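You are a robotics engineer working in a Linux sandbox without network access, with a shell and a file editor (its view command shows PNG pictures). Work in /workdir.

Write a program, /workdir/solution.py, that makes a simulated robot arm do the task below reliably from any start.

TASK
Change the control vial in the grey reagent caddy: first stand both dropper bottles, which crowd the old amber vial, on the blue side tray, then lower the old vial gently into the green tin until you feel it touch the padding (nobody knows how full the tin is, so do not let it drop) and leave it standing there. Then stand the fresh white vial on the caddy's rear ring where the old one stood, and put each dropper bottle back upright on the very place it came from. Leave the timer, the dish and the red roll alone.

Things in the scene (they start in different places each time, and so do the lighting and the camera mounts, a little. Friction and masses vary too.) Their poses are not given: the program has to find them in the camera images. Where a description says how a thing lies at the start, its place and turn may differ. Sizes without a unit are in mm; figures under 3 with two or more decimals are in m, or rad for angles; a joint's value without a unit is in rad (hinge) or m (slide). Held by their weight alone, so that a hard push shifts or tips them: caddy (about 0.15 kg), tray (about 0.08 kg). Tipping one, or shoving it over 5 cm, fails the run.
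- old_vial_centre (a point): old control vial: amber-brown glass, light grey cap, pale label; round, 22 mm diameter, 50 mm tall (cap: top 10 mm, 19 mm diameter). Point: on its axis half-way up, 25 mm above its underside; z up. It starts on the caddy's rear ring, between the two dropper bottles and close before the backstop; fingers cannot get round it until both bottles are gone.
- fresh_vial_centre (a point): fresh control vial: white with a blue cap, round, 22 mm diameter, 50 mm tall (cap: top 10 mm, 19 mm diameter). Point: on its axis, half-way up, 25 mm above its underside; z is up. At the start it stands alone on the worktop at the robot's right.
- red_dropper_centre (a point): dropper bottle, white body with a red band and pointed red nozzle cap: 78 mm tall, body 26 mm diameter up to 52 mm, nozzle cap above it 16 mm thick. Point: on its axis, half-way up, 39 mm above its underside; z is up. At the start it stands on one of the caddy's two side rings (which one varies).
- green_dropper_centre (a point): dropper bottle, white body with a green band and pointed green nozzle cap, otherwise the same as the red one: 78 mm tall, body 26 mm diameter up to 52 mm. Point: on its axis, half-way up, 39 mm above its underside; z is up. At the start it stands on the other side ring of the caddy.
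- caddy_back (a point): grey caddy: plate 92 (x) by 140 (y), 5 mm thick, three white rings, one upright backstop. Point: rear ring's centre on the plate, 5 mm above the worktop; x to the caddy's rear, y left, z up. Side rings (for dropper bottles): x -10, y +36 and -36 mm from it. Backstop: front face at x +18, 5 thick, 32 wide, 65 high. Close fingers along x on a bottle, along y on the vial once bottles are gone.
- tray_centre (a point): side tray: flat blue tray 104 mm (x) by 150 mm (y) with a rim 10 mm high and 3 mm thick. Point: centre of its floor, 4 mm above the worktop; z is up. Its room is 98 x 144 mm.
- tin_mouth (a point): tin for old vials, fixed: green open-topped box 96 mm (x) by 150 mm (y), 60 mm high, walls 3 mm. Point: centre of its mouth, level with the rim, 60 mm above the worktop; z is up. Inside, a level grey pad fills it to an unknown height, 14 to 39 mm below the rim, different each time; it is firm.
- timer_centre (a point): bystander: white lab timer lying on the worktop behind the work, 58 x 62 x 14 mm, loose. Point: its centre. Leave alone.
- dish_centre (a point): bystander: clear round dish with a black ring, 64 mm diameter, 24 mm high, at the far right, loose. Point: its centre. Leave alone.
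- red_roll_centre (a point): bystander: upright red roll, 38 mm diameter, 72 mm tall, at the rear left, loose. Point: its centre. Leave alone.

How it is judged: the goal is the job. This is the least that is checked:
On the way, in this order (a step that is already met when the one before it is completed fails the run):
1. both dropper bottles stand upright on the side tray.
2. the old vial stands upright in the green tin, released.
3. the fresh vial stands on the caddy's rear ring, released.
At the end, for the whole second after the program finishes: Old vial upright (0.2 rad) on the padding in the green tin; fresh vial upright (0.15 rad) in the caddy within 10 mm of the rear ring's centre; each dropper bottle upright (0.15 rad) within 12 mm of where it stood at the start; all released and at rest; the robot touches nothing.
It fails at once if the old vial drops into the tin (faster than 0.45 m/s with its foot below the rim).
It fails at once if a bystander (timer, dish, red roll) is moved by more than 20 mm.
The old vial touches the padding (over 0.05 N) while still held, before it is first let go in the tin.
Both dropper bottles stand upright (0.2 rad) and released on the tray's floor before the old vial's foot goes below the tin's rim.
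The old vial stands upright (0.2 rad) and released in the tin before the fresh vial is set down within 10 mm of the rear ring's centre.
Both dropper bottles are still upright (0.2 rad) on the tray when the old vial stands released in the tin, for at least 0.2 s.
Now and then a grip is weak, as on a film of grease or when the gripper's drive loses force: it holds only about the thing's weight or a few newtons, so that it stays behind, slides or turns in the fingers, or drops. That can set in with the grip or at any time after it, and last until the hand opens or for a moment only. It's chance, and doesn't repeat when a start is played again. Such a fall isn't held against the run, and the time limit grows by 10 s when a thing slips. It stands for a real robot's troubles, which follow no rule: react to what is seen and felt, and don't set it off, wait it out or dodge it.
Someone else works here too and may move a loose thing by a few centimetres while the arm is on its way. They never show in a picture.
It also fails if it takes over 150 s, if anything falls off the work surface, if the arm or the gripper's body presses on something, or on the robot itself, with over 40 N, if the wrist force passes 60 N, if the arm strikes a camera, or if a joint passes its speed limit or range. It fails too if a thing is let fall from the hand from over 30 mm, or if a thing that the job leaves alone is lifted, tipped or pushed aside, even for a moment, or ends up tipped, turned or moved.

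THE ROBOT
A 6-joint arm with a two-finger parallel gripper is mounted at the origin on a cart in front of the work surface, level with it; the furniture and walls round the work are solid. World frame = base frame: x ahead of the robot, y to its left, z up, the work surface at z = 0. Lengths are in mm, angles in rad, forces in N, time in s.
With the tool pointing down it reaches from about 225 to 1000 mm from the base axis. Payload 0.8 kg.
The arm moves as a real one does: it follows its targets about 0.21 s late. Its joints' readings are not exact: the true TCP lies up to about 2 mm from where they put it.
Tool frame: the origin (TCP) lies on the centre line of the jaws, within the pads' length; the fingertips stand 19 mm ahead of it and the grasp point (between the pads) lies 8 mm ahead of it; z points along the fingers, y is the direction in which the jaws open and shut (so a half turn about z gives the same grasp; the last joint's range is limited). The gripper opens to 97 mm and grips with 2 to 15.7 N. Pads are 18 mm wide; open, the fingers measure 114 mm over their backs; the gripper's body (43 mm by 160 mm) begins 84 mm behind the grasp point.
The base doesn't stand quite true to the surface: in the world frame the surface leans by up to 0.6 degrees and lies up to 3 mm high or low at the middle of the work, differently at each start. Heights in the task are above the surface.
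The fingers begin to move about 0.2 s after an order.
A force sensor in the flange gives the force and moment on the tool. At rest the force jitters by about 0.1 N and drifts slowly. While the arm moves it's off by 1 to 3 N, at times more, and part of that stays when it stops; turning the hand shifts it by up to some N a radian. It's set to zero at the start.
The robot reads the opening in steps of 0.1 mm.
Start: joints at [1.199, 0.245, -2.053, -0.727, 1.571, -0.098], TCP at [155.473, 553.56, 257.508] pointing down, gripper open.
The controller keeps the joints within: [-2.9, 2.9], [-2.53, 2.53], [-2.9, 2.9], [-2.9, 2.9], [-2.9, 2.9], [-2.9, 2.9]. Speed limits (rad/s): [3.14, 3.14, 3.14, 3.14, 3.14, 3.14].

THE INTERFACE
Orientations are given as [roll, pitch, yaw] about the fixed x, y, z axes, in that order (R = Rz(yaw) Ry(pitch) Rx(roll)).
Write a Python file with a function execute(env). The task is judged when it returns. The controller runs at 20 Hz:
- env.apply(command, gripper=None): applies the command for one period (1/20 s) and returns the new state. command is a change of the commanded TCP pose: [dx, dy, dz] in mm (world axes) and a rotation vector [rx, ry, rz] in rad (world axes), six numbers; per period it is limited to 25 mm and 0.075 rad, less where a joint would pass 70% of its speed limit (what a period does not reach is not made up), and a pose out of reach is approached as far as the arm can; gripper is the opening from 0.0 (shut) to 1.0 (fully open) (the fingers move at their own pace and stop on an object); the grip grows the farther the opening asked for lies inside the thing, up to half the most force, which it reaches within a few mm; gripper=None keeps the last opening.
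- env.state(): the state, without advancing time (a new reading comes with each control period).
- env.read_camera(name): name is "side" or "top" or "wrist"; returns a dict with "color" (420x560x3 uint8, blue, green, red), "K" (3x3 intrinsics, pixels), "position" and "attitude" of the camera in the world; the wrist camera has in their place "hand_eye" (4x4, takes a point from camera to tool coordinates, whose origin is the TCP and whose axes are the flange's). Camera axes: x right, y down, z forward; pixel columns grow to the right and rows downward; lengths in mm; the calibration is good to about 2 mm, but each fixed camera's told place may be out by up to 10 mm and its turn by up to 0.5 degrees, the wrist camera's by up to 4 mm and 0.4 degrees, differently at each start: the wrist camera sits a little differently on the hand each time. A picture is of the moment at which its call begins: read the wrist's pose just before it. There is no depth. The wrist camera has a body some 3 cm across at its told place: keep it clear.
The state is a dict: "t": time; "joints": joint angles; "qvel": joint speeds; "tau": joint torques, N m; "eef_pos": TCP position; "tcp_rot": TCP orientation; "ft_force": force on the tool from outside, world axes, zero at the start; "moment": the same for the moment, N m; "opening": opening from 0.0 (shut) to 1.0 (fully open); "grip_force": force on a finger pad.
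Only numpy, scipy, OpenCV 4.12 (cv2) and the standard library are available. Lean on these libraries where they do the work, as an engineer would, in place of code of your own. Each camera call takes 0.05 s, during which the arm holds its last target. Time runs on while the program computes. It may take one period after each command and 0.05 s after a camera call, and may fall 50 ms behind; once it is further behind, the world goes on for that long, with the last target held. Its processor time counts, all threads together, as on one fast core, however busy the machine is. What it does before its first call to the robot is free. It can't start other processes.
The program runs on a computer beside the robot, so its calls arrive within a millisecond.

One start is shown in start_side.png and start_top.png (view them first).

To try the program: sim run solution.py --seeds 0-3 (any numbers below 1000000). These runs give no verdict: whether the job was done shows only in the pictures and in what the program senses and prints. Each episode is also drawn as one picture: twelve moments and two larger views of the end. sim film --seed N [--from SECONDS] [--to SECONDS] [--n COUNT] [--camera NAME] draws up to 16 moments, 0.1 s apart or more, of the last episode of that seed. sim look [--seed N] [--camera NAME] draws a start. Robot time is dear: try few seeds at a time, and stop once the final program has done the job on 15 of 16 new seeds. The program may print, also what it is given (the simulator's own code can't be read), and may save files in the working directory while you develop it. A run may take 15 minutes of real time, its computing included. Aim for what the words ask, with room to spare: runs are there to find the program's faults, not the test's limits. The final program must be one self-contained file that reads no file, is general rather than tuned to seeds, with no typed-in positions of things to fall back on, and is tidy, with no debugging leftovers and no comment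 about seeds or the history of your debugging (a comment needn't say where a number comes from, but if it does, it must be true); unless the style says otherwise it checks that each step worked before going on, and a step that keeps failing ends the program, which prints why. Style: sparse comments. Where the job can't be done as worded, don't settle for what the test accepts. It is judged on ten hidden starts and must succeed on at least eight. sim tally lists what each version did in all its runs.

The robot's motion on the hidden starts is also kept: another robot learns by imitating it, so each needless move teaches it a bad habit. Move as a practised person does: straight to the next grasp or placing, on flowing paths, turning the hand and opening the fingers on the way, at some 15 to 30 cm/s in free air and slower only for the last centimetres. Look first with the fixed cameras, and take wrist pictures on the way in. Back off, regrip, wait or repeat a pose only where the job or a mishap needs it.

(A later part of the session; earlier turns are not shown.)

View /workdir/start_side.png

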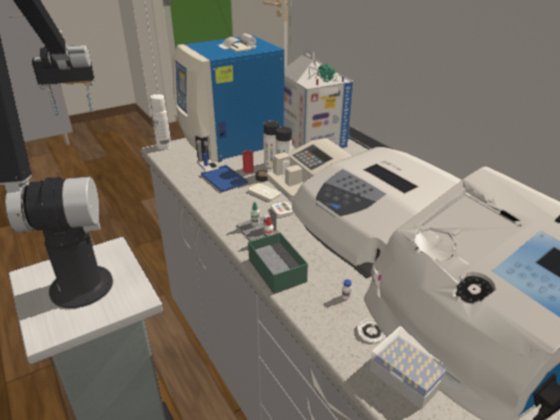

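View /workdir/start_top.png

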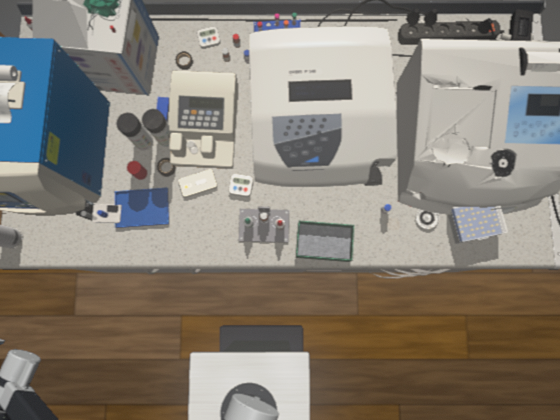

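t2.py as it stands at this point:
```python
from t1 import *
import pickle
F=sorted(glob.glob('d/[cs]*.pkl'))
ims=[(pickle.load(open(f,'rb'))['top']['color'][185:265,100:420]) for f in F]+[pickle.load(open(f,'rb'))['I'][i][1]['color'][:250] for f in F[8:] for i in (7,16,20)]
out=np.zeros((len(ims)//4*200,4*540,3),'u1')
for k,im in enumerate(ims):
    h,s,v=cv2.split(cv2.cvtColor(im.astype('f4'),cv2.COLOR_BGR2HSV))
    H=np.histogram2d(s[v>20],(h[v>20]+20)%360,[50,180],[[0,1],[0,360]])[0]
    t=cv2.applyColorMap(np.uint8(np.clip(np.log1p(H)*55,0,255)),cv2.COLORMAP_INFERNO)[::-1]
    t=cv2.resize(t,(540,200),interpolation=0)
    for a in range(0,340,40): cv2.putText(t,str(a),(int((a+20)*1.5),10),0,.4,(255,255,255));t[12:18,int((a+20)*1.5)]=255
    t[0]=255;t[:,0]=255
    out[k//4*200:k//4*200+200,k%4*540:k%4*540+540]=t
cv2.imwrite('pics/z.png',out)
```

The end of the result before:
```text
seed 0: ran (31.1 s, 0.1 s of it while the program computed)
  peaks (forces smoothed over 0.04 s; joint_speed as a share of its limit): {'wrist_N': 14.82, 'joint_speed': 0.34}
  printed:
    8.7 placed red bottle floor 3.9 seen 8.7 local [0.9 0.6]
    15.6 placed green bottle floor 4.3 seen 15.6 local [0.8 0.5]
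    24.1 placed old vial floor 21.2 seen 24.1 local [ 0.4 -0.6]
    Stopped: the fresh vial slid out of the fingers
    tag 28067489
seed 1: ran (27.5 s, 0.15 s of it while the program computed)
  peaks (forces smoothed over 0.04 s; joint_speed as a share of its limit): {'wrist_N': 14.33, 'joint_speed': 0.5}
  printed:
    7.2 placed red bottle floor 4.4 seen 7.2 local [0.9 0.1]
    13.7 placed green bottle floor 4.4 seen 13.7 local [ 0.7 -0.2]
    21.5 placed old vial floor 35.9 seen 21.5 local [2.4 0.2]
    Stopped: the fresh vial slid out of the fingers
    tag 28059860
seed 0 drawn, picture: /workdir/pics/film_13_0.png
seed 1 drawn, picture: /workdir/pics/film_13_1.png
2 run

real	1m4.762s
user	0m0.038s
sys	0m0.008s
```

```bash
cd /workdir; cat > show.py <<'E'
import pickle,sys,cv2,numpy as np
np.set_printoptions(precision=1,suppress=True,linewidth=200)
d=pickle.load(open('d/r%s.pkl'%sys.argv[1],'rb'));a,b=map(float,sys.argv[2:4]);mode=sys.argv[4]
if 'l' in mode:
  for s,c,g in d['L']:
    if a<=s['t']<=b: print('%.2f'%s['t'],s['eef_pos'],'%.2f'%s['tcp_rot'][2],c[:3],'F',s['ft_force'],'w %.1f/%.0f g %.1f'%(s['opening']*97,g*97,s['grip_force']))
if 'm' in mode:
  for t,n,r in d['LOG']:
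    if a<=t<=b: print('%.2f'%t,n,'%.2f'%r[0],r[1],np.round(r[2],2).tolist())
if 'i' in mode:
    I=[(s,c) for s,c,n in d['I'] if a<=s['t']<=b];I=[I[i] for i in np.unique(np.linspace(0,len(I)-1,12).round().astype(int))];ims=[]
    for s,c in I:
        im=cv2.imdecode(c['color'],1);cv2.putText(im,'%.2f'%s['t'],(5,20),0,.7,(0,0,255),2);ims.append(im)
    ims+=[ims[0]*0]*(-len(ims)%4)
    cv2.imwrite('pics/z.png',np.vstack([np.hstack(ims[i:i+4]) for i in range(0,len(ims),4)]))
E
python3 show.py 28067489 3.5 9 l; python3 show.py 28067489 21.5 24 l;python3 show.py 28067489 27.5 31 l; python3 show.py 28067489 3.5 31 i
```

View /workdir/pics/z.png

```text
3.50 [ 471.2 -142.8  140.5] 1.30 [ 1.5 -3.4 -0.6] F [ 0.4  0.8 -1. ] w 42.0/42 g 0.0
3.60 [ 478.6 -157.9  137.5] 1.30 [-1.  -0.7 -0.9] F [-0.8 -0.3 -1.5] w 42.0/42 g 0.0
3.65 [ 481.2 -163.   136.2] 1.30 [-1.9 -0.1 -1.8] F [-0.5  0.2 -0.7] w 42.0/42 g 0.0
3.70 [ 482.7 -166.6  135. ] 1.30 [-1.9 -0.1 -3.2] F [-0.  -0.1  0.1] w 42.0/42 g 0.0
3.75 [ 482.8 -168.9  133.3] 1.30 [-1.2 -0.1 -7.7] F [-0.1  0.4 -0.6] w 42.0/42 g 0.0
3.85 [ 483.2 -172.1  129.2] 1.30 [  0.  -0. -11.] F [-0.1 -0.1  0.5] w 42.0/42 g 0.0
3.90 [ 484.  -173.4  126.4] 1.30 [ 0.1 -0.  -8.8] F [-0.2 -0.1 -0.4] w 42.0/42 g 0.0
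3.95 [ 484.9 -174.6  122.6] 1.30 [ 0.1 -0.  -9.4] F [-0.3  0.5  0.3] w 42.0/42 g 0.0
4.00 [ 485.1 -175.1  116.6] 1.30 [ 0.  -0.  -9.4] F [-1.1  1.   0.3] w 42.0/42 g 0.0
4.05 [ 485.  -175.3  109.3] 1.30 [ 0.  -0.  -8.9] F [-0.1  0.3  0.2] w 42.0/42 g 0.0
4.10 [ 484.8 -175.4  101. ] 1.30 [ 0.   0.  -7.8] F [ 0.1 -0.6  0.2] w 42.0/42 g 0.0
4.15 [ 484.7 -175.4   92.4] 1.30 [ 0.   0.  -6.5] F [-0.1 -0.  -0.2] w 42.0/42 g 0.0
4.20 [ 484.5 -175.4   83.8] 1.30 [ 0.   0.  -4.9] F [ 0.5 -0.4  0.9] w 42.0/42 g 0.0
4.25 [ 484.3 -175.4   75.7] 1.30 [ 0.   0.  -3.4] F [ 0.3 -0.6  0.6] w 42.0/42 g 0.0
4.30 [ 484.  -175.3   68.4] 1.30 [ 0.   0.  -1.9] F [ 0.3 -0.1 -0.3] w 42.0/42 g 0.0
4.35 [ 483.8 -175.2   62.2] 1.30 [ 0.   0.  -0.8] F [-0.3 -0.7 -1.4] w 42.0/42 g 0.0
4.40 [ 483.5 -175.1   57.2] 1.30 [ 0.   0.  -0.1] F [-0.9  0.4 -0.4] w 42.0/42 g 0.0
4.45 [ 483.  -174.9   53.5] 1.30 [ 0.  0. -0.] F [ 0.4  0.4 -0.8] w 42.0/42 g 0.0
4.50 [ 482.5 -174.6   50.9] 1.30 [0. 0. 0.] F [ 0.   0.  -0.1] w 42.0/0 g 0.0
4.55 [ 482.1 -174.4   49.3] 1.30 [0. 0. 0.] F [ 0.1  0.6 -0.1] w 42.0/0 g 0.0
4.60 [ 481.8 -174.3   48.4] 1.30 [0. 0. 0.] F [-0.   0.4  0. ] w 42.0/0 g 0.0
4.65 [ 481.7 -174.3   47.9] 1.30 [0. 0. 0.] F [-0.3  0.2 -0.1] w 42.0/0 g 0.0
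4.70 [ 481.5 -174.2   47.6] 1.30 [0. 0. 0.] F [-0.6  0.3  0.2] w 38.7/0 g 0.0
4.75 [ 481.4 -174.2   47.3] 1.30 [0. 0. 0.] F [-0.4 -0.1  0.4] w 32.8/0 g 0.0
4.80 [ 481.3 -174.2   47.1] 1.30 [0. 0. 0.] F [-0.3 -0.  -0.7] w 25.9/0 g 2.6
4.85 [ 481.3 -174.2   47.1] 1.30 [0. 0. 0.] F [-0.8  0.1  1.9] w 25.8/0 g 7.9
4.90 [ 481.3 -174.2   47.1] 1.30 [0.  0.  0.4] F [-1.1  0.5  2.8] w 25.8/0 g 7.9
5.00 [ 481.3 -174.2   47.1] 1.30 [0.  0.  2.3] F [-1.2  0.4  3.2] w 25.8/0 g 7.9
5.05 [ 481.3 -174.2   47.1] 1.30 [0.  0.  3.2] F [-1.1  0.3  3.2] w 25.8/0 g 7.9
5.10 [ 481.3 -174.2   47.1] 1.30 [0.  0.  4.7] F [-0.8  0.1  3.2] w 25.8/0 g 7.8
5.15 [ 481.1 -174.    47.1] 1.30 [ 0.  0. 10.] F [ 0.1 -0.9  4.4] w 25.8/0 g 7.9
5.25 [ 478.8 -173.    50.6] 1.30 [ 0.   0.  12.8] F [-0.5 -1.3 -0.8] w 25.8/0 g 7.8
5.30 [ 478.9 -173.    55.4] 1.30 [0.  0.  9.4] F [ 0.9  0.1 -1.8] w 25.8/0 g 7.9
5.35 [ 478.8 -173.    61.5] 1.30 [0.  0.  9.5] F [-0.   0.3  0.1] w 25.8/0 g 7.9
5.40 [ 478.5 -172.8   68.8] 1.30 [ 0.   0.  14.1] F [-0.8  0.7 -2.3] w 25.8/0 g 7.8
5.50 [ 477.1 -172.1   85.4] 1.30 [ 0.1  1.2 12.5] F [-1.  -0.4 -0.6] w 25.8/0 g 7.9
5.55 [ 476.2 -171.7   93.5] 1.30 [0.1 2.6 6.8] F [-0.4  1.1  0.8] w 25.8/0 g 7.9
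5.60 [ 475.5 -171.3  101.3] 1.30 [0.2 4.5 5.2] F [-0.7  0.7 -0.2] w 25.8/0 g 7.9
5.65 [ 475.3 -171.2  109.4] 1.30 [ 0.6 10.9  5. ] F [-0.9  0.1  0.2] w 25.8/0 g 7.8
5.75 [ 475.5 -167.3  123.7] 1.29 [ 0.8 15.7  2. ] F [ 0.1 -0.4  0.3] w 25.8/0 g 7.8
5.80 [ 476.1 -163.2  129. ] 1.29 [ 0.7 12.5  0.2] F [-0.2 -0.7 -0.3] w 25.8/0 g 7.8
5.85 [ 477.7 -157.   133.6] 1.29 [ 0.7 13.3  0. ] F [-0.1 -0.8 -0.8] w 25.8/0 g 7.9
5.90 [ 480.2 -148.9  137.5] 1.29 [ 1.1 20.2  0. ] F [-0.8 -2.3  0.8] w 25.8/0 g 7.8
6.00 [ 485.1 -127.3  142.6] 1.29 [ 1.1 20.2  0. ] F [1.5 1.2 0.4] w 25.8/0 g 7.8
6.05 [ 485.9 -115.9  143.4] 1.29 [ 0.7 13.5  0. ] F [-0.2 -0.3 -0. ] w 25.8/0 g 7.8
6.10 [ 486.5 -103.5  143.6] 1.29 [ 0.7 13.5  0. ] F [0.2 0.7 0.4] w 25.8/0 g 7.8
6.15 [487.  -90.5 143.6] 1.29 [ 1.1 20.2  0. ] F [-0.5  0.4  0.4] w 25.8/0 g 7.8
6.25 [488.3 -62.8 143.5] 1.29 [ 1.1 20.2  0. ] F [-1.2  0.3 -0. ] w 25.8/0 g 7.8
6.30 [488.9 -50.1 143.4] 1.29 [ 0.7 13.5  0. ] F [-1.7 -1.4 -0.3] w 25.8/0 g 7.8
6.35 [489.6 -37.1 143.4] 1.29 [ 0.7 13.5  0. ] F [-0.8 -0.6  0.5] w 25.8/0 g 7.8
6.40 [490.4 -23.7 143.5] 1.29 [ 1.1 20.2  0. ] F [-0.4 -0.1 -1.1] w 25.8/0 g 7.8
6.50 [491.    4.4 143.5] 1.29 [ 0.8 20.1  0. ] F [-1.8  0.  -1.1] w 25.8/0 g 7.8
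6.55 [490.7  17.2 143.5] 1.29 [ 0.1 12.5  0. ] F [-1.8 -1.3 -0.8] w 25.8/0 g 7.8
6.60 [490.1  30.2 143.5] 1.29 [-0.4 11.  -0.1] F [-1.  -1.1 -1. ] w 25.8/0 g 7.8
6.65 [490.1  43.3 144. ] 1.29 [-1.1 12.7 -1.5] F [ 1.  -0.4 -1. ] w 25.8/0 g 7.8
6.75 [490.6  67.8 145.3] 1.29 [-1.2  7.7 -4.2] F [-0.1  0.4  0.1] w 25.8/0 g 7.9
6.80 [490.3  77.7 145. ] 1.30 [-0.6  2.5 -4.7] F [-0.7  0.1 -0.5] w 25.8/0 g 7.8
6.85 [489.4  86.  143.5] 1.30 [-0.3  1.  -6.3] F [0.8 0.4 0.5] w 25.8/0 g 7.8
6.90 [489.   92.7 141.3] 1.30 [ -0.1   0.1 -12. ] F [-1.   0.1  2.2] w 25.8/0 g 7.8
7.00 [490.  101.7 132.7] 1.30 [ -0.1  -0.2 -13.9] F [-0.4  0.6 -0.3] w 25.8/0 g 7.9
7.05 [490.9 104.2 127.3] 1.30 [-0.2 -0.3 -9.4] F [-0.6 -0.3  0.7] w 25.8/0 g 7.9
7.10 [492.5 105.9 121.4] 1.30 [-0.2 -0.3 -8.9] F [-0.2  1.   0.9] w 25.8/0 g 7.8
7.15 [493.8 106.9 114.1] 1.30 [-0.1 -0.2 -7.9] F [0.4 0.7 1.5] w 25.8/0 g 7.8
7.20 [493.9 107.3 105.7] 1.30 [-0.  -0.  -6.5] F [-0.4  0.8  0. ] w 25.8/0 g 7.8
7.25 [493.6 107.5  97.1] 1.30 [ 0.  0. -5.] F [-0.6  0.3 -1.6] w 25.8/0 g 7.9
7.30 [493.2 107.5  88.8] 1.30 [ 0.   0.  -3.7] F [-0.2 -0.4 -0.9] w 25.8/0 g 7.8
7.35 [492.9 107.5  81.4] 1.30 [ 0.   0.  -2.6] F [0.7 0.1 0.3] w 25.8/0 g 7.8
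7.40 [492.6 107.5  75. ] 1.30 [ 0.   0.  -1.7] F [-0.3  0.3  0.4] w 25.8/0 g 7.9
7.45 [492.4 107.4  69.8] 1.30 [ 0.   0.  -1.1] F [-0.1  0.6 -0.8] w 25.8/0 g 7.9
7.50 [492.1 107.4  65.7] 1.30 [ 0.   0.  -0.9] F [0.1 0.7 0.1] w 25.8/0 g 7.8
7.55 [491.6 107.5  62.3] 1.30 [ 0.   0.  -0.9] F [ 0.3  0.8 -0.5] w 25.8/0 g 7.8
7.60 [491.  107.7  59.6] 1.30 [ 0.   0.  -0.9] F [ 0.2  0.4 -0.9] w 25.8/0 g 7.8
7.65 [490.5 107.9  57.6] 1.30 [ 0.   0.  -0.9] F [-0.2  0.  -0.5] w 25.8/0 g 7.8
7.70 [490.2 108.1  56. ] 1.30 [ 0.   0.  -0.9] F [-0.1  0.6 -0.7] w 25.8/0 g 7.8
7.75 [490.  108.2  54.6] 1.30 [ 0.   0.  -0.9] F [-0.3  0.5 -0.4] w 25.8/0 g 7.8
7.80 [489.8 108.3  53.4] 1.30 [ 0.   0.  -0.9] F [ 0.2  0.8 -0.3] w 25.8/0 g 7.8
7.85 [489.6 108.4  52.2] 1.30 [ 0.   0.  -0.9] F [ 0.3  0.2 -0. ] w 25.8/0 g 7.8
7.90 [489.5 108.4  51.1] 1.30 [ 0.   0.  -0.9] F [0.  0.7 0.1] w 25.8/0 g 7.8
7.95 [489.3 108.5  50. ] 1.30 [ 0.   0.  -0.9] F [-0.2  0.4 -0.2] w 25.8/0 g 7.8
8.00 [489.2 108.5  49. ] 1.30 [ 0.   0.  -0.9] F [-0.5  0.1 -0. ] w 25.8/0 g 7.8
8.05 [489.2 108.5  48. ] 1.30 [ 0.   0.  -0.9] F [ 0.1  0.8 -0.5] w 25.8/0 g 7.8
8.10 [489.7 108.6  47.6] 1.30 [ 0.   0.  -0.9] F [-1.9  0.5 11.4] w 25.8/0 g 7.9
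8.15 [490.3 108.6  47.5] 1.30 [0.  0.  5.5] F [-3.8 -0.2 15.1] w 25.8/42 g 7.9
8.20 [490.4 108.7  47.4] 1.30 [0. 0. 0.] F [-2.7  0.  14.2] w 25.8/42 g 7.9
8.25 [490.4 108.7  47.4] 1.30 [0. 0. 0.] F [-2.7 -0.2 13.9] w 25.8/42 g 7.9
8.30 [490.4 108.7  47.4] 1.30 [0. 0. 0.] F [-2.5 -0.  13.5] w 25.8/42 g 7.9
8.35 [489.1 108.6  46.4] 1.30 [0. 0. 0.] F [-0.3 -0.5  1. ] w 29.1/42 g 0.0
8.40 [488.8 108.5  46.1] 1.30 [0.  0.  0.1] F [-0.1 -0.   0.5] w 35.1/42 g 0.0
8.45 [488.5 108.5  45.8] 1.30 [0.  0.  0.7] F [-0.3  0.2  0.6] w 39.6/42 g 0.0
8.50 [488.2 108.4  45.6] 1.30 [0.  0.  1.8] F [0.3 0.3 0.1] w 41.1/42 g 0.0
8.55 [487.9 108.4  45.6] 1.30 [0.  0.  3.2] F [-0.1  0.2 -0.3] w 41.6/42 g 0.0
8.60 [487.9 108.4  46.4] 1.30 [0.  0.  4.8] F [ 0.2 -0.3 -0.7] w 41.9/42 g 0.0
8.65 [487.9 108.4  48.2] 1.30 [0.  0.  6.3] F [-0.3 -0.9 -0.8] w 42.0/42 g 0.0
8.70 [488.  108.4  51.1] 1.30 [0.  0.  7.7] F [-0.3 -0.2 -0.2] w 42.0/42 g 0.0
8.80 [488.2 108.4  60.1] 1.30 [ 0.   0.  18.4] F [ 0.4  0.5 -0.7] w 42.0/42 g 0.0
8.85 [488.1 108.4  65.4] 1.30 [0.  0.  9.8] F [-0.8  0.7 -1.4] w 42.0/42 g 0.0
8.90 [487.3 108.3  71.8] 1.30 [-0.  -0.2  9.3] F [-0.2 -0.8 -1.3] w 42.0/42 g 0.0
8.95 [486.5 108.3  79.9] 1.30 [-0.2 -2.1 11.8] F [-2.  -1.  -1.1] w 42.0/42 g 0.0
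21.50 [493.8 281.5 106.6] 1.30 [ 0.  0. -1.] F [ 0.2  0.5 -1. ] w 21.9/0 g 5.5
21.55 [493.1 281.4 102.3] 1.30 [ 0.   0.  -0.9] F [-0.9  1.  -0.4] w 21.9/0 g 5.5
21.60 [492.4 281.3  99.1] 1.30 [ 0.   0.  -0.9] F [ 0.2  0.4 -0.4] w 21.9/0 g 5.5
21.65 [491.9 281.3  96.7] 1.30 [ 0.   0.  -0.9] F [-0.2  1.1 -0.5] w 21.9/0 g 5.5
21.70 [491.6 281.3  94.9] 1.30 [ 0.   0.  -0.9] F [-0.5  0.1 -0.4] w 21.9/0 g 5.5
21.75 [491.4 281.4  93.6] 1.30 [ 0.   0.  -0.9] F [ 0.1  1.6 -0.4] w 21.9/0 g 5.5
21.80 [491.3 281.4  92.4] 1.30 [ 0.   0.  -0.9] F [ 0.2  0.8 -0. ] w 21.9/0 g 5.5
21.85 [491.2 281.4  91.3] 1.30 [ 0.   0.  -0.9] F [0.6 0.4 0.5] w 21.9/0 g 5.5
21.90 [491.1 281.5  90.2] 1.30 [ 0.   0.  -0.9] F [-0.2  0.2  0.2] w 21.9/0 g 5.5
21.95 [491.  281.5  89.2] 1.30 [ 0.   0.  -0.9] F [-0.3  0.5 -0.1] w 21.9/0 g 5.5
22.00 [490.9 281.4  88.1] 1.30 [ 0.   0.  -0.9] F [-0.6  0.6  0.2] w 21.9/0 g 5.5
22.05 [490.8 281.4  87.1] 1.30 [ 0.   0.  -0.9] F [-0.5  0.4  0.2] w 21.9/0 g 5.5
22.10 [490.7 281.4  86.1] 1.30 [ 0.   0.  -0.9] F [-0.3  0.1  0.3] w 21.9/0 g 5.5
22.15 [490.7 281.4  85.1] 1.30 [ 0.   0.  -0.9] F [-0.3  0.5 -0.6] w 21.9/0 g 5.5
22.20 [490.7 281.4  84.2] 1.30 [ 0.   0.  -0.9] F [-0.2  0.5 -0.7] w 21.9/0 g 5.5
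22.25 [490.7 281.3  83.2] 1.30 [ 0.   0.  -0.9] F [-0.8  0.2 -0.3] w 21.9/0 g 5.5
22.30 [490.6 281.3  82.3] 1.30 [ 0.   0.  -0.9] F [-0.   0.8 -0.3] w 21.9/0 g 5.5
22.35 [490.6 281.3  81.4] 1.30 [ 0.   0.  -0.9] F [-0.2  0.9 -0.3] w 21.9/0 g 5.5
22.40 [490.6 281.3  80.5] 1.30 [ 0.   0.  -0.9] F [-0.4  0.9 -0.1] w 21.9/0 g 5.5
22.45 [490.6 281.3  79.6] 1.30 [ 0.   0.  -0.9] F [0.  0.7 0. ] w 21.9/0 g 5.5
22.50 [490.6 281.3  78.6] 1.30 [ 0.   0.  -0.9] F [-0.1  0.4 -0.1] w 21.9/0 g 5.5
22.55 [490.6 281.3  77.7] 1.30 [ 0.   0.  -0.9] F [-0.2  0.1 -0.8] w 21.9/0 g 5.5
22.60 [490.6 281.3  76.8] 1.30 [ 0.   0.  -0.9] F [-0.7  0.3 -0.1] w 21.9/0 g 5.5
22.65 [490.6 281.3  75.9] 1.30 [ 0.   0.  -0.9] F [-0.5 -0.1 -0.3] w 21.9/0 g 5.5
22.70 [490.6 281.3  75. ] 1.30 [ 0.   0.  -0.9] F [-0.   0.3 -0.6] w 21.9/0 g 5.5
22.75 [490.6 281.3  74.1] 1.30 [ 0.   0.  -0.9] F [ 0.1  0.5 -0.5] w 21.9/0 g 5.5
22.80 [490.6 281.3  73.2] 1.30 [ 0.   0.  -0.9] F [ 0.1  0.9 -0.4] w 21.9/0 g 5.5
22.85 [490.6 281.3  72.3] 1.30 [ 0.   0.  -0.9] F [ 0.1  0.9 -0.3] w 21.9/0 g 5.5
22.90 [490.6 281.3  71.4] 1.30 [ 0.   0.  -0.9] F [-0.1  0.9  0. ] w 21.9/0 g 5.5
22.95 [490.6 281.3  70.5] 1.30 [ 0.   0.  -0.9] F [-0.4  0.6 -0.1] w 21.9/0 g 5.5
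23.00 [490.6 281.3  69.6] 1.30 [ 0.   0.  -0.9] F [-0.5 -0.3  0.3] w 21.9/0 g 5.5
23.05 [490.6 281.3  68.7] 1.30 [ 0.   0.  -0.9] F [-0.8 -0.4  0.5] w 21.9/0 g 5.5
23.10 [490.6 281.3  67.8] 1.30 [ 0.   0.  -0.9] F [-0.3  0.2  0.1] w 21.9/0 g 5.5
23.15 [490.6 281.3  66.9] 1.30 [ 0.   0.  -0.9] F [-0.1  0.3 -0.5] w 21.9/0 g 5.5
23.20 [490.6 281.3  66. ] 1.30 [ 0.   0.  -0.9] F [-1.2  0.7 -0.3] w 21.9/0 g 5.5
23.25 [490.6 281.3  65.2] 1.30 [ 0.   0.  -0.9] F [-0.6  0.5  1. ] w 21.9/0 g 5.5
23.30 [490.7 281.4  64.4] 1.30 [ 0.   0.  -0.9] F [-0.4  0.7  1. ] w 21.9/0 g 5.5
23.35 [490.7 281.4  63.5] 1.30 [ 0.   0.  -0.9] F [-0.1  0.7  0.6] w 21.9/0 g 5.5
23.40 [490.8 281.4  62.6] 1.30 [ 0.   0.  -0.9] F [-0.4  0.4  0.8] w 21.9/0 g 5.5
23.45 [491.  281.5  62. ] 1.30 [ 0.   0.  -0.9] F [-1.5  0.1  6.7] w 21.9/0 g 7.9
23.50 [491.6 281.8  61.9] 1.30 [0.  0.  5.1] F [-2.   0.1 11.4] w 21.9/38 g 7.9
23.55 [491.8 281.9  61.9] 1.30 [0. 0. 0.] F [-2.1 -0.5 12.6] w 21.9/38 g 7.9
23.60 [491.8 281.9  61.9] 1.30 [0. 0. 0.] F [-2.1 -0.5 12.4] w 21.9/38 g 7.9
23.65 [491.8 281.9  61.9] 1.30 [0. 0. 0.] F [-2.2 -0.9 12.4] w 21.9/38 g 7.9
23.70 [490.9 281.4  61.1] 1.30 [0. 0. 0.] F [-0.8  0.4  1.1] w 25.1/38 g 0.0
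23.75 [490.5 281.3  60.8] 1.30 [0.  0.  0.1] F [-0.6  0.4  0.3] w 31.0/38 g 0.0
23.80 [490.3 281.2  60.6] 1.30 [0.  0.  0.8] F [0.1 0.4 0.1] w 35.6/38 g 0.0
23.85 [490.1 281.1  60.4] 1.30 [0. 0. 2.] F [ 0.1  0.5 -0.1] w 37.2/38 g 0.0
23.90 [489.8 280.9  60.2] 1.30 [0.  0.  3.5] F [ 0.   0.5 -0.2] w 37.7/38 g 0.0
23.95 [489.4 280.8  60.3] 1.30 [0.  0.  5.1] F [ 0.4  0.5 -0.8] w 37.8/38 g 0.0
24.00 [489.2 280.7  61.8] 1.30 [0.  0.  6.5] F [-0.6 -0.  -0.8] w 38.0/38 g 0.0
27.50 [ 535.7 -328.8  138.5] 0.08 [-0.1  0.1  0. ] F [ 6.4 -4.9  0.8] w 38.0/38 g 0.0
27.55 [ 535.7 -328.9  138.5] 0.03 [-0.2  0.   0. ] F [ 6.3 -5.7 -0.8] w 38.0/38 g 0.0
27.65 [ 535.6 -328.9  138.5] -0.07 [-0.3 -0.   0. ] F [ 5.8 -7.3  0.2] w 38.0/38 g 0.0
27.70 [ 535.6 -329.   138.5] -0.12 [-0.2 -0.   0. ] F [ 6.2 -7.4 -0.3] w 38.0/38 g 0.0
27.75 [ 535.6 -329.   138.5] -0.17 [-0.2 -0.   0. ] F [ 5.9 -8.1  0.7] w 38.0/38 g 0.0
27.80 [ 535.5 -329.1  138.5] -0.22 [-0.2 -0.  -0.4] F [ 6.3 -7.7  0.2] w 38.0/38 g 0.0
27.90 [ 535.4 -329.3  138.5] -0.31 [-0.1  0.  -2.2] F [ 6.7 -9.6 -0.3] w 38.0/38 g 0.0
27.95 [ 535.3 -329.4  138.5] -0.35 [ 0.1  0.  -3.1] F [  5.7 -10.3   0.3] w 38.0/38 g 0.0
28.00 [ 535.6 -329.6  138.6] -0.39 [ 0.1  0.  -4.7] F [ 6.1 -9.4  0.5] w 38.0/38 g 0.0
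28.05 [ 536. -330.  138.] -0.42 [ 0.1  0.  -9.9] F [ 5.9 -9.6  0.8] w 38.0/38 g 0.0
28.15 [ 537.3 -331.   133.1] -0.46 [  0.1  -0.1 -12.8] F [  6.5 -10.   -1.2] w 38.0/38 g 0.0
28.20 [ 537.9 -331.4  129.1] -0.48 [ 0.1 -0.1 -9.4] F [  5.  -10.4   0.1] w 38.0/38 g 0.0
28.25 [ 538.  -331.5  123.2] -0.48 [ 0.1 -0.1 -9.5] F [  5.2 -10.8   0.3] w 38.0/38 g 0.0
28.30 [ 537.6 -331.3  115.4] -0.49 [ 0.  -0.1 -9.5] F [ 5.2 -9.7  0.7] w 38.0/38 g 0.0
28.35 [ 537.3 -331.   106.7] -0.49 [ 0.  -0.  -9.2] F [ 5.4 -9.9 -0.2] w 38.0/38 g 0.0
28.40 [ 537.3 -331.    97.7] -0.50 [ 0.   0.  -8.4] F [  5.  -10.7   1.3] w 38.0/38 g 0.0
28.45 [ 537.3 -331.    88.7] -0.50 [ 0.   0.  -7.2] F [  4.5 -10.8  -0.2] w 38.0/38 g 0.0
28.50 [ 537.2 -331.    79.7] -0.50 [ 0.   0.  -5.7] F [  4.3 -11.3   0.2] w 38.0/38 g 0.0
28.55 [ 537.1 -330.9   71.1] -0.50 [ 0.   0.  -4.1] F [  5.  -11.2  -0.8] w 38.0/38 g 0.0
28.60 [ 537.  -330.8   63.2] -0.50 [ 0.   0.  -2.6] F [  6.  -10.6  -1.2] w 38.0/38 g 0.0
28.65 [ 536.8 -330.7   56.4] -0.50 [ 0.   0.  -1.3] F [  6.6 -10.3   0.4] w 38.0/38 g 0.0
28.70 [ 536.5 -330.4   50.7] -0.50 [ 0.   0.  -0.4] F [  5.9 -10.4   0.7] w 38.0/38 g 0.0
28.75 [ 535.9 -330.4   46.2] -0.50 [ 0.  0. -0.] F [  4.6 -10.8   0.5] w 38.0/38 g 0.0
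28.80 [ 535.5 -330.3   43.1] -0.50 [0. 0. 0.] F [  5.5 -10.7   0. ] w 38.0/0 g 0.0
28.85 [ 535.2 -330.4   41.1] -0.50 [0. 0. 0.] F [  5.3 -10.6  -0.5] w 38.0/0 g 0.0
28.90 [ 535.1 -330.4   39.9] -0.50 [0. 0. 0.] F [  5.3 -11.1   0.3] w 38.0/0 g 0.0
28.95 [ 535.1 -330.4   39.3] -0.50 [0. 0. 0.] F [  5.6 -10.6   0.4] w 38.0/0 g 0.0
29.00 [ 535.1 -330.4   38.9] -0.50 [0. 0. 0.] F [  5.9 -10.9   0.5] w 34.8/0 g 0.0
29.05 [ 535.  -330.4   38.6] -0.50 [0. 0. 0.] F [  5.3 -10.6   0.3] w 28.9/0 g 0.0
29.10 [ 535.  -330.4   38.5] -0.50 [0. 0. 0.] F [  5.  -11.6   0.7] w 21.9/0 g 1.9
29.15 [ 535.1 -330.5   38.5] -0.50 [0. 0. 0.] F [  5.5 -11.1   1.5] w 21.9/0 g 7.8
29.20 [ 535.1 -330.5   38.4] -0.50 [0.  0.  0.4] F [  5.3 -11.    2.3] w 21.9/0 g 7.8
29.30 [ 535.1 -330.5   38.4] -0.50 [0.  0.  2.3] F [  5.3 -11.    0.2] w 21.9/0 g 4.5
29.35 [ 535.1 -330.5   38.4] -0.50 [0.  0.  3.2] F [  5.5 -11.    0.7] w 22.0/0 g 2.6
29.40 [ 535.1 -330.5   38.4] -0.50 [0.  0.  4.8] F [  5.5 -11.2   0.2] w 22.0/0 g 2.4
29.45 [ 534.6 -330.1   38. ] -0.50 [ 0.  0. 10.] F [  5.6 -11.    0.6] w 22.0/0 g 2.4
29.55 [ 532.8 -328.7   40.6] -0.50 [ 0.   0.  12.8] F [ 5.  -9.5 -1.6] w 22.0/0 g 2.4
29.60 [ 532.9 -328.8   45.4] -0.50 [0.  0.  9.4] F [  4.9 -10.4  -2.3] w 21.9/0 g 2.4
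29.65 [ 533.  -328.9   51.9] -0.50 [0.  0.  9.5] F [  5.6 -10.2  -2.3] w 21.9/0 g 2.4
29.70 [ 533.1 -329.    59.9] -0.50 [ 0.   0.  14.2] F [  6.5 -10.7  -2.1] w 20.4/0 g 0.2
29.80 [ 532.8 -328.7   77.8] -0.50 [-0.1  0.1 13.1] F [ 5.6 -9.7 -0.2] w 6.8/0 g 0.0
```

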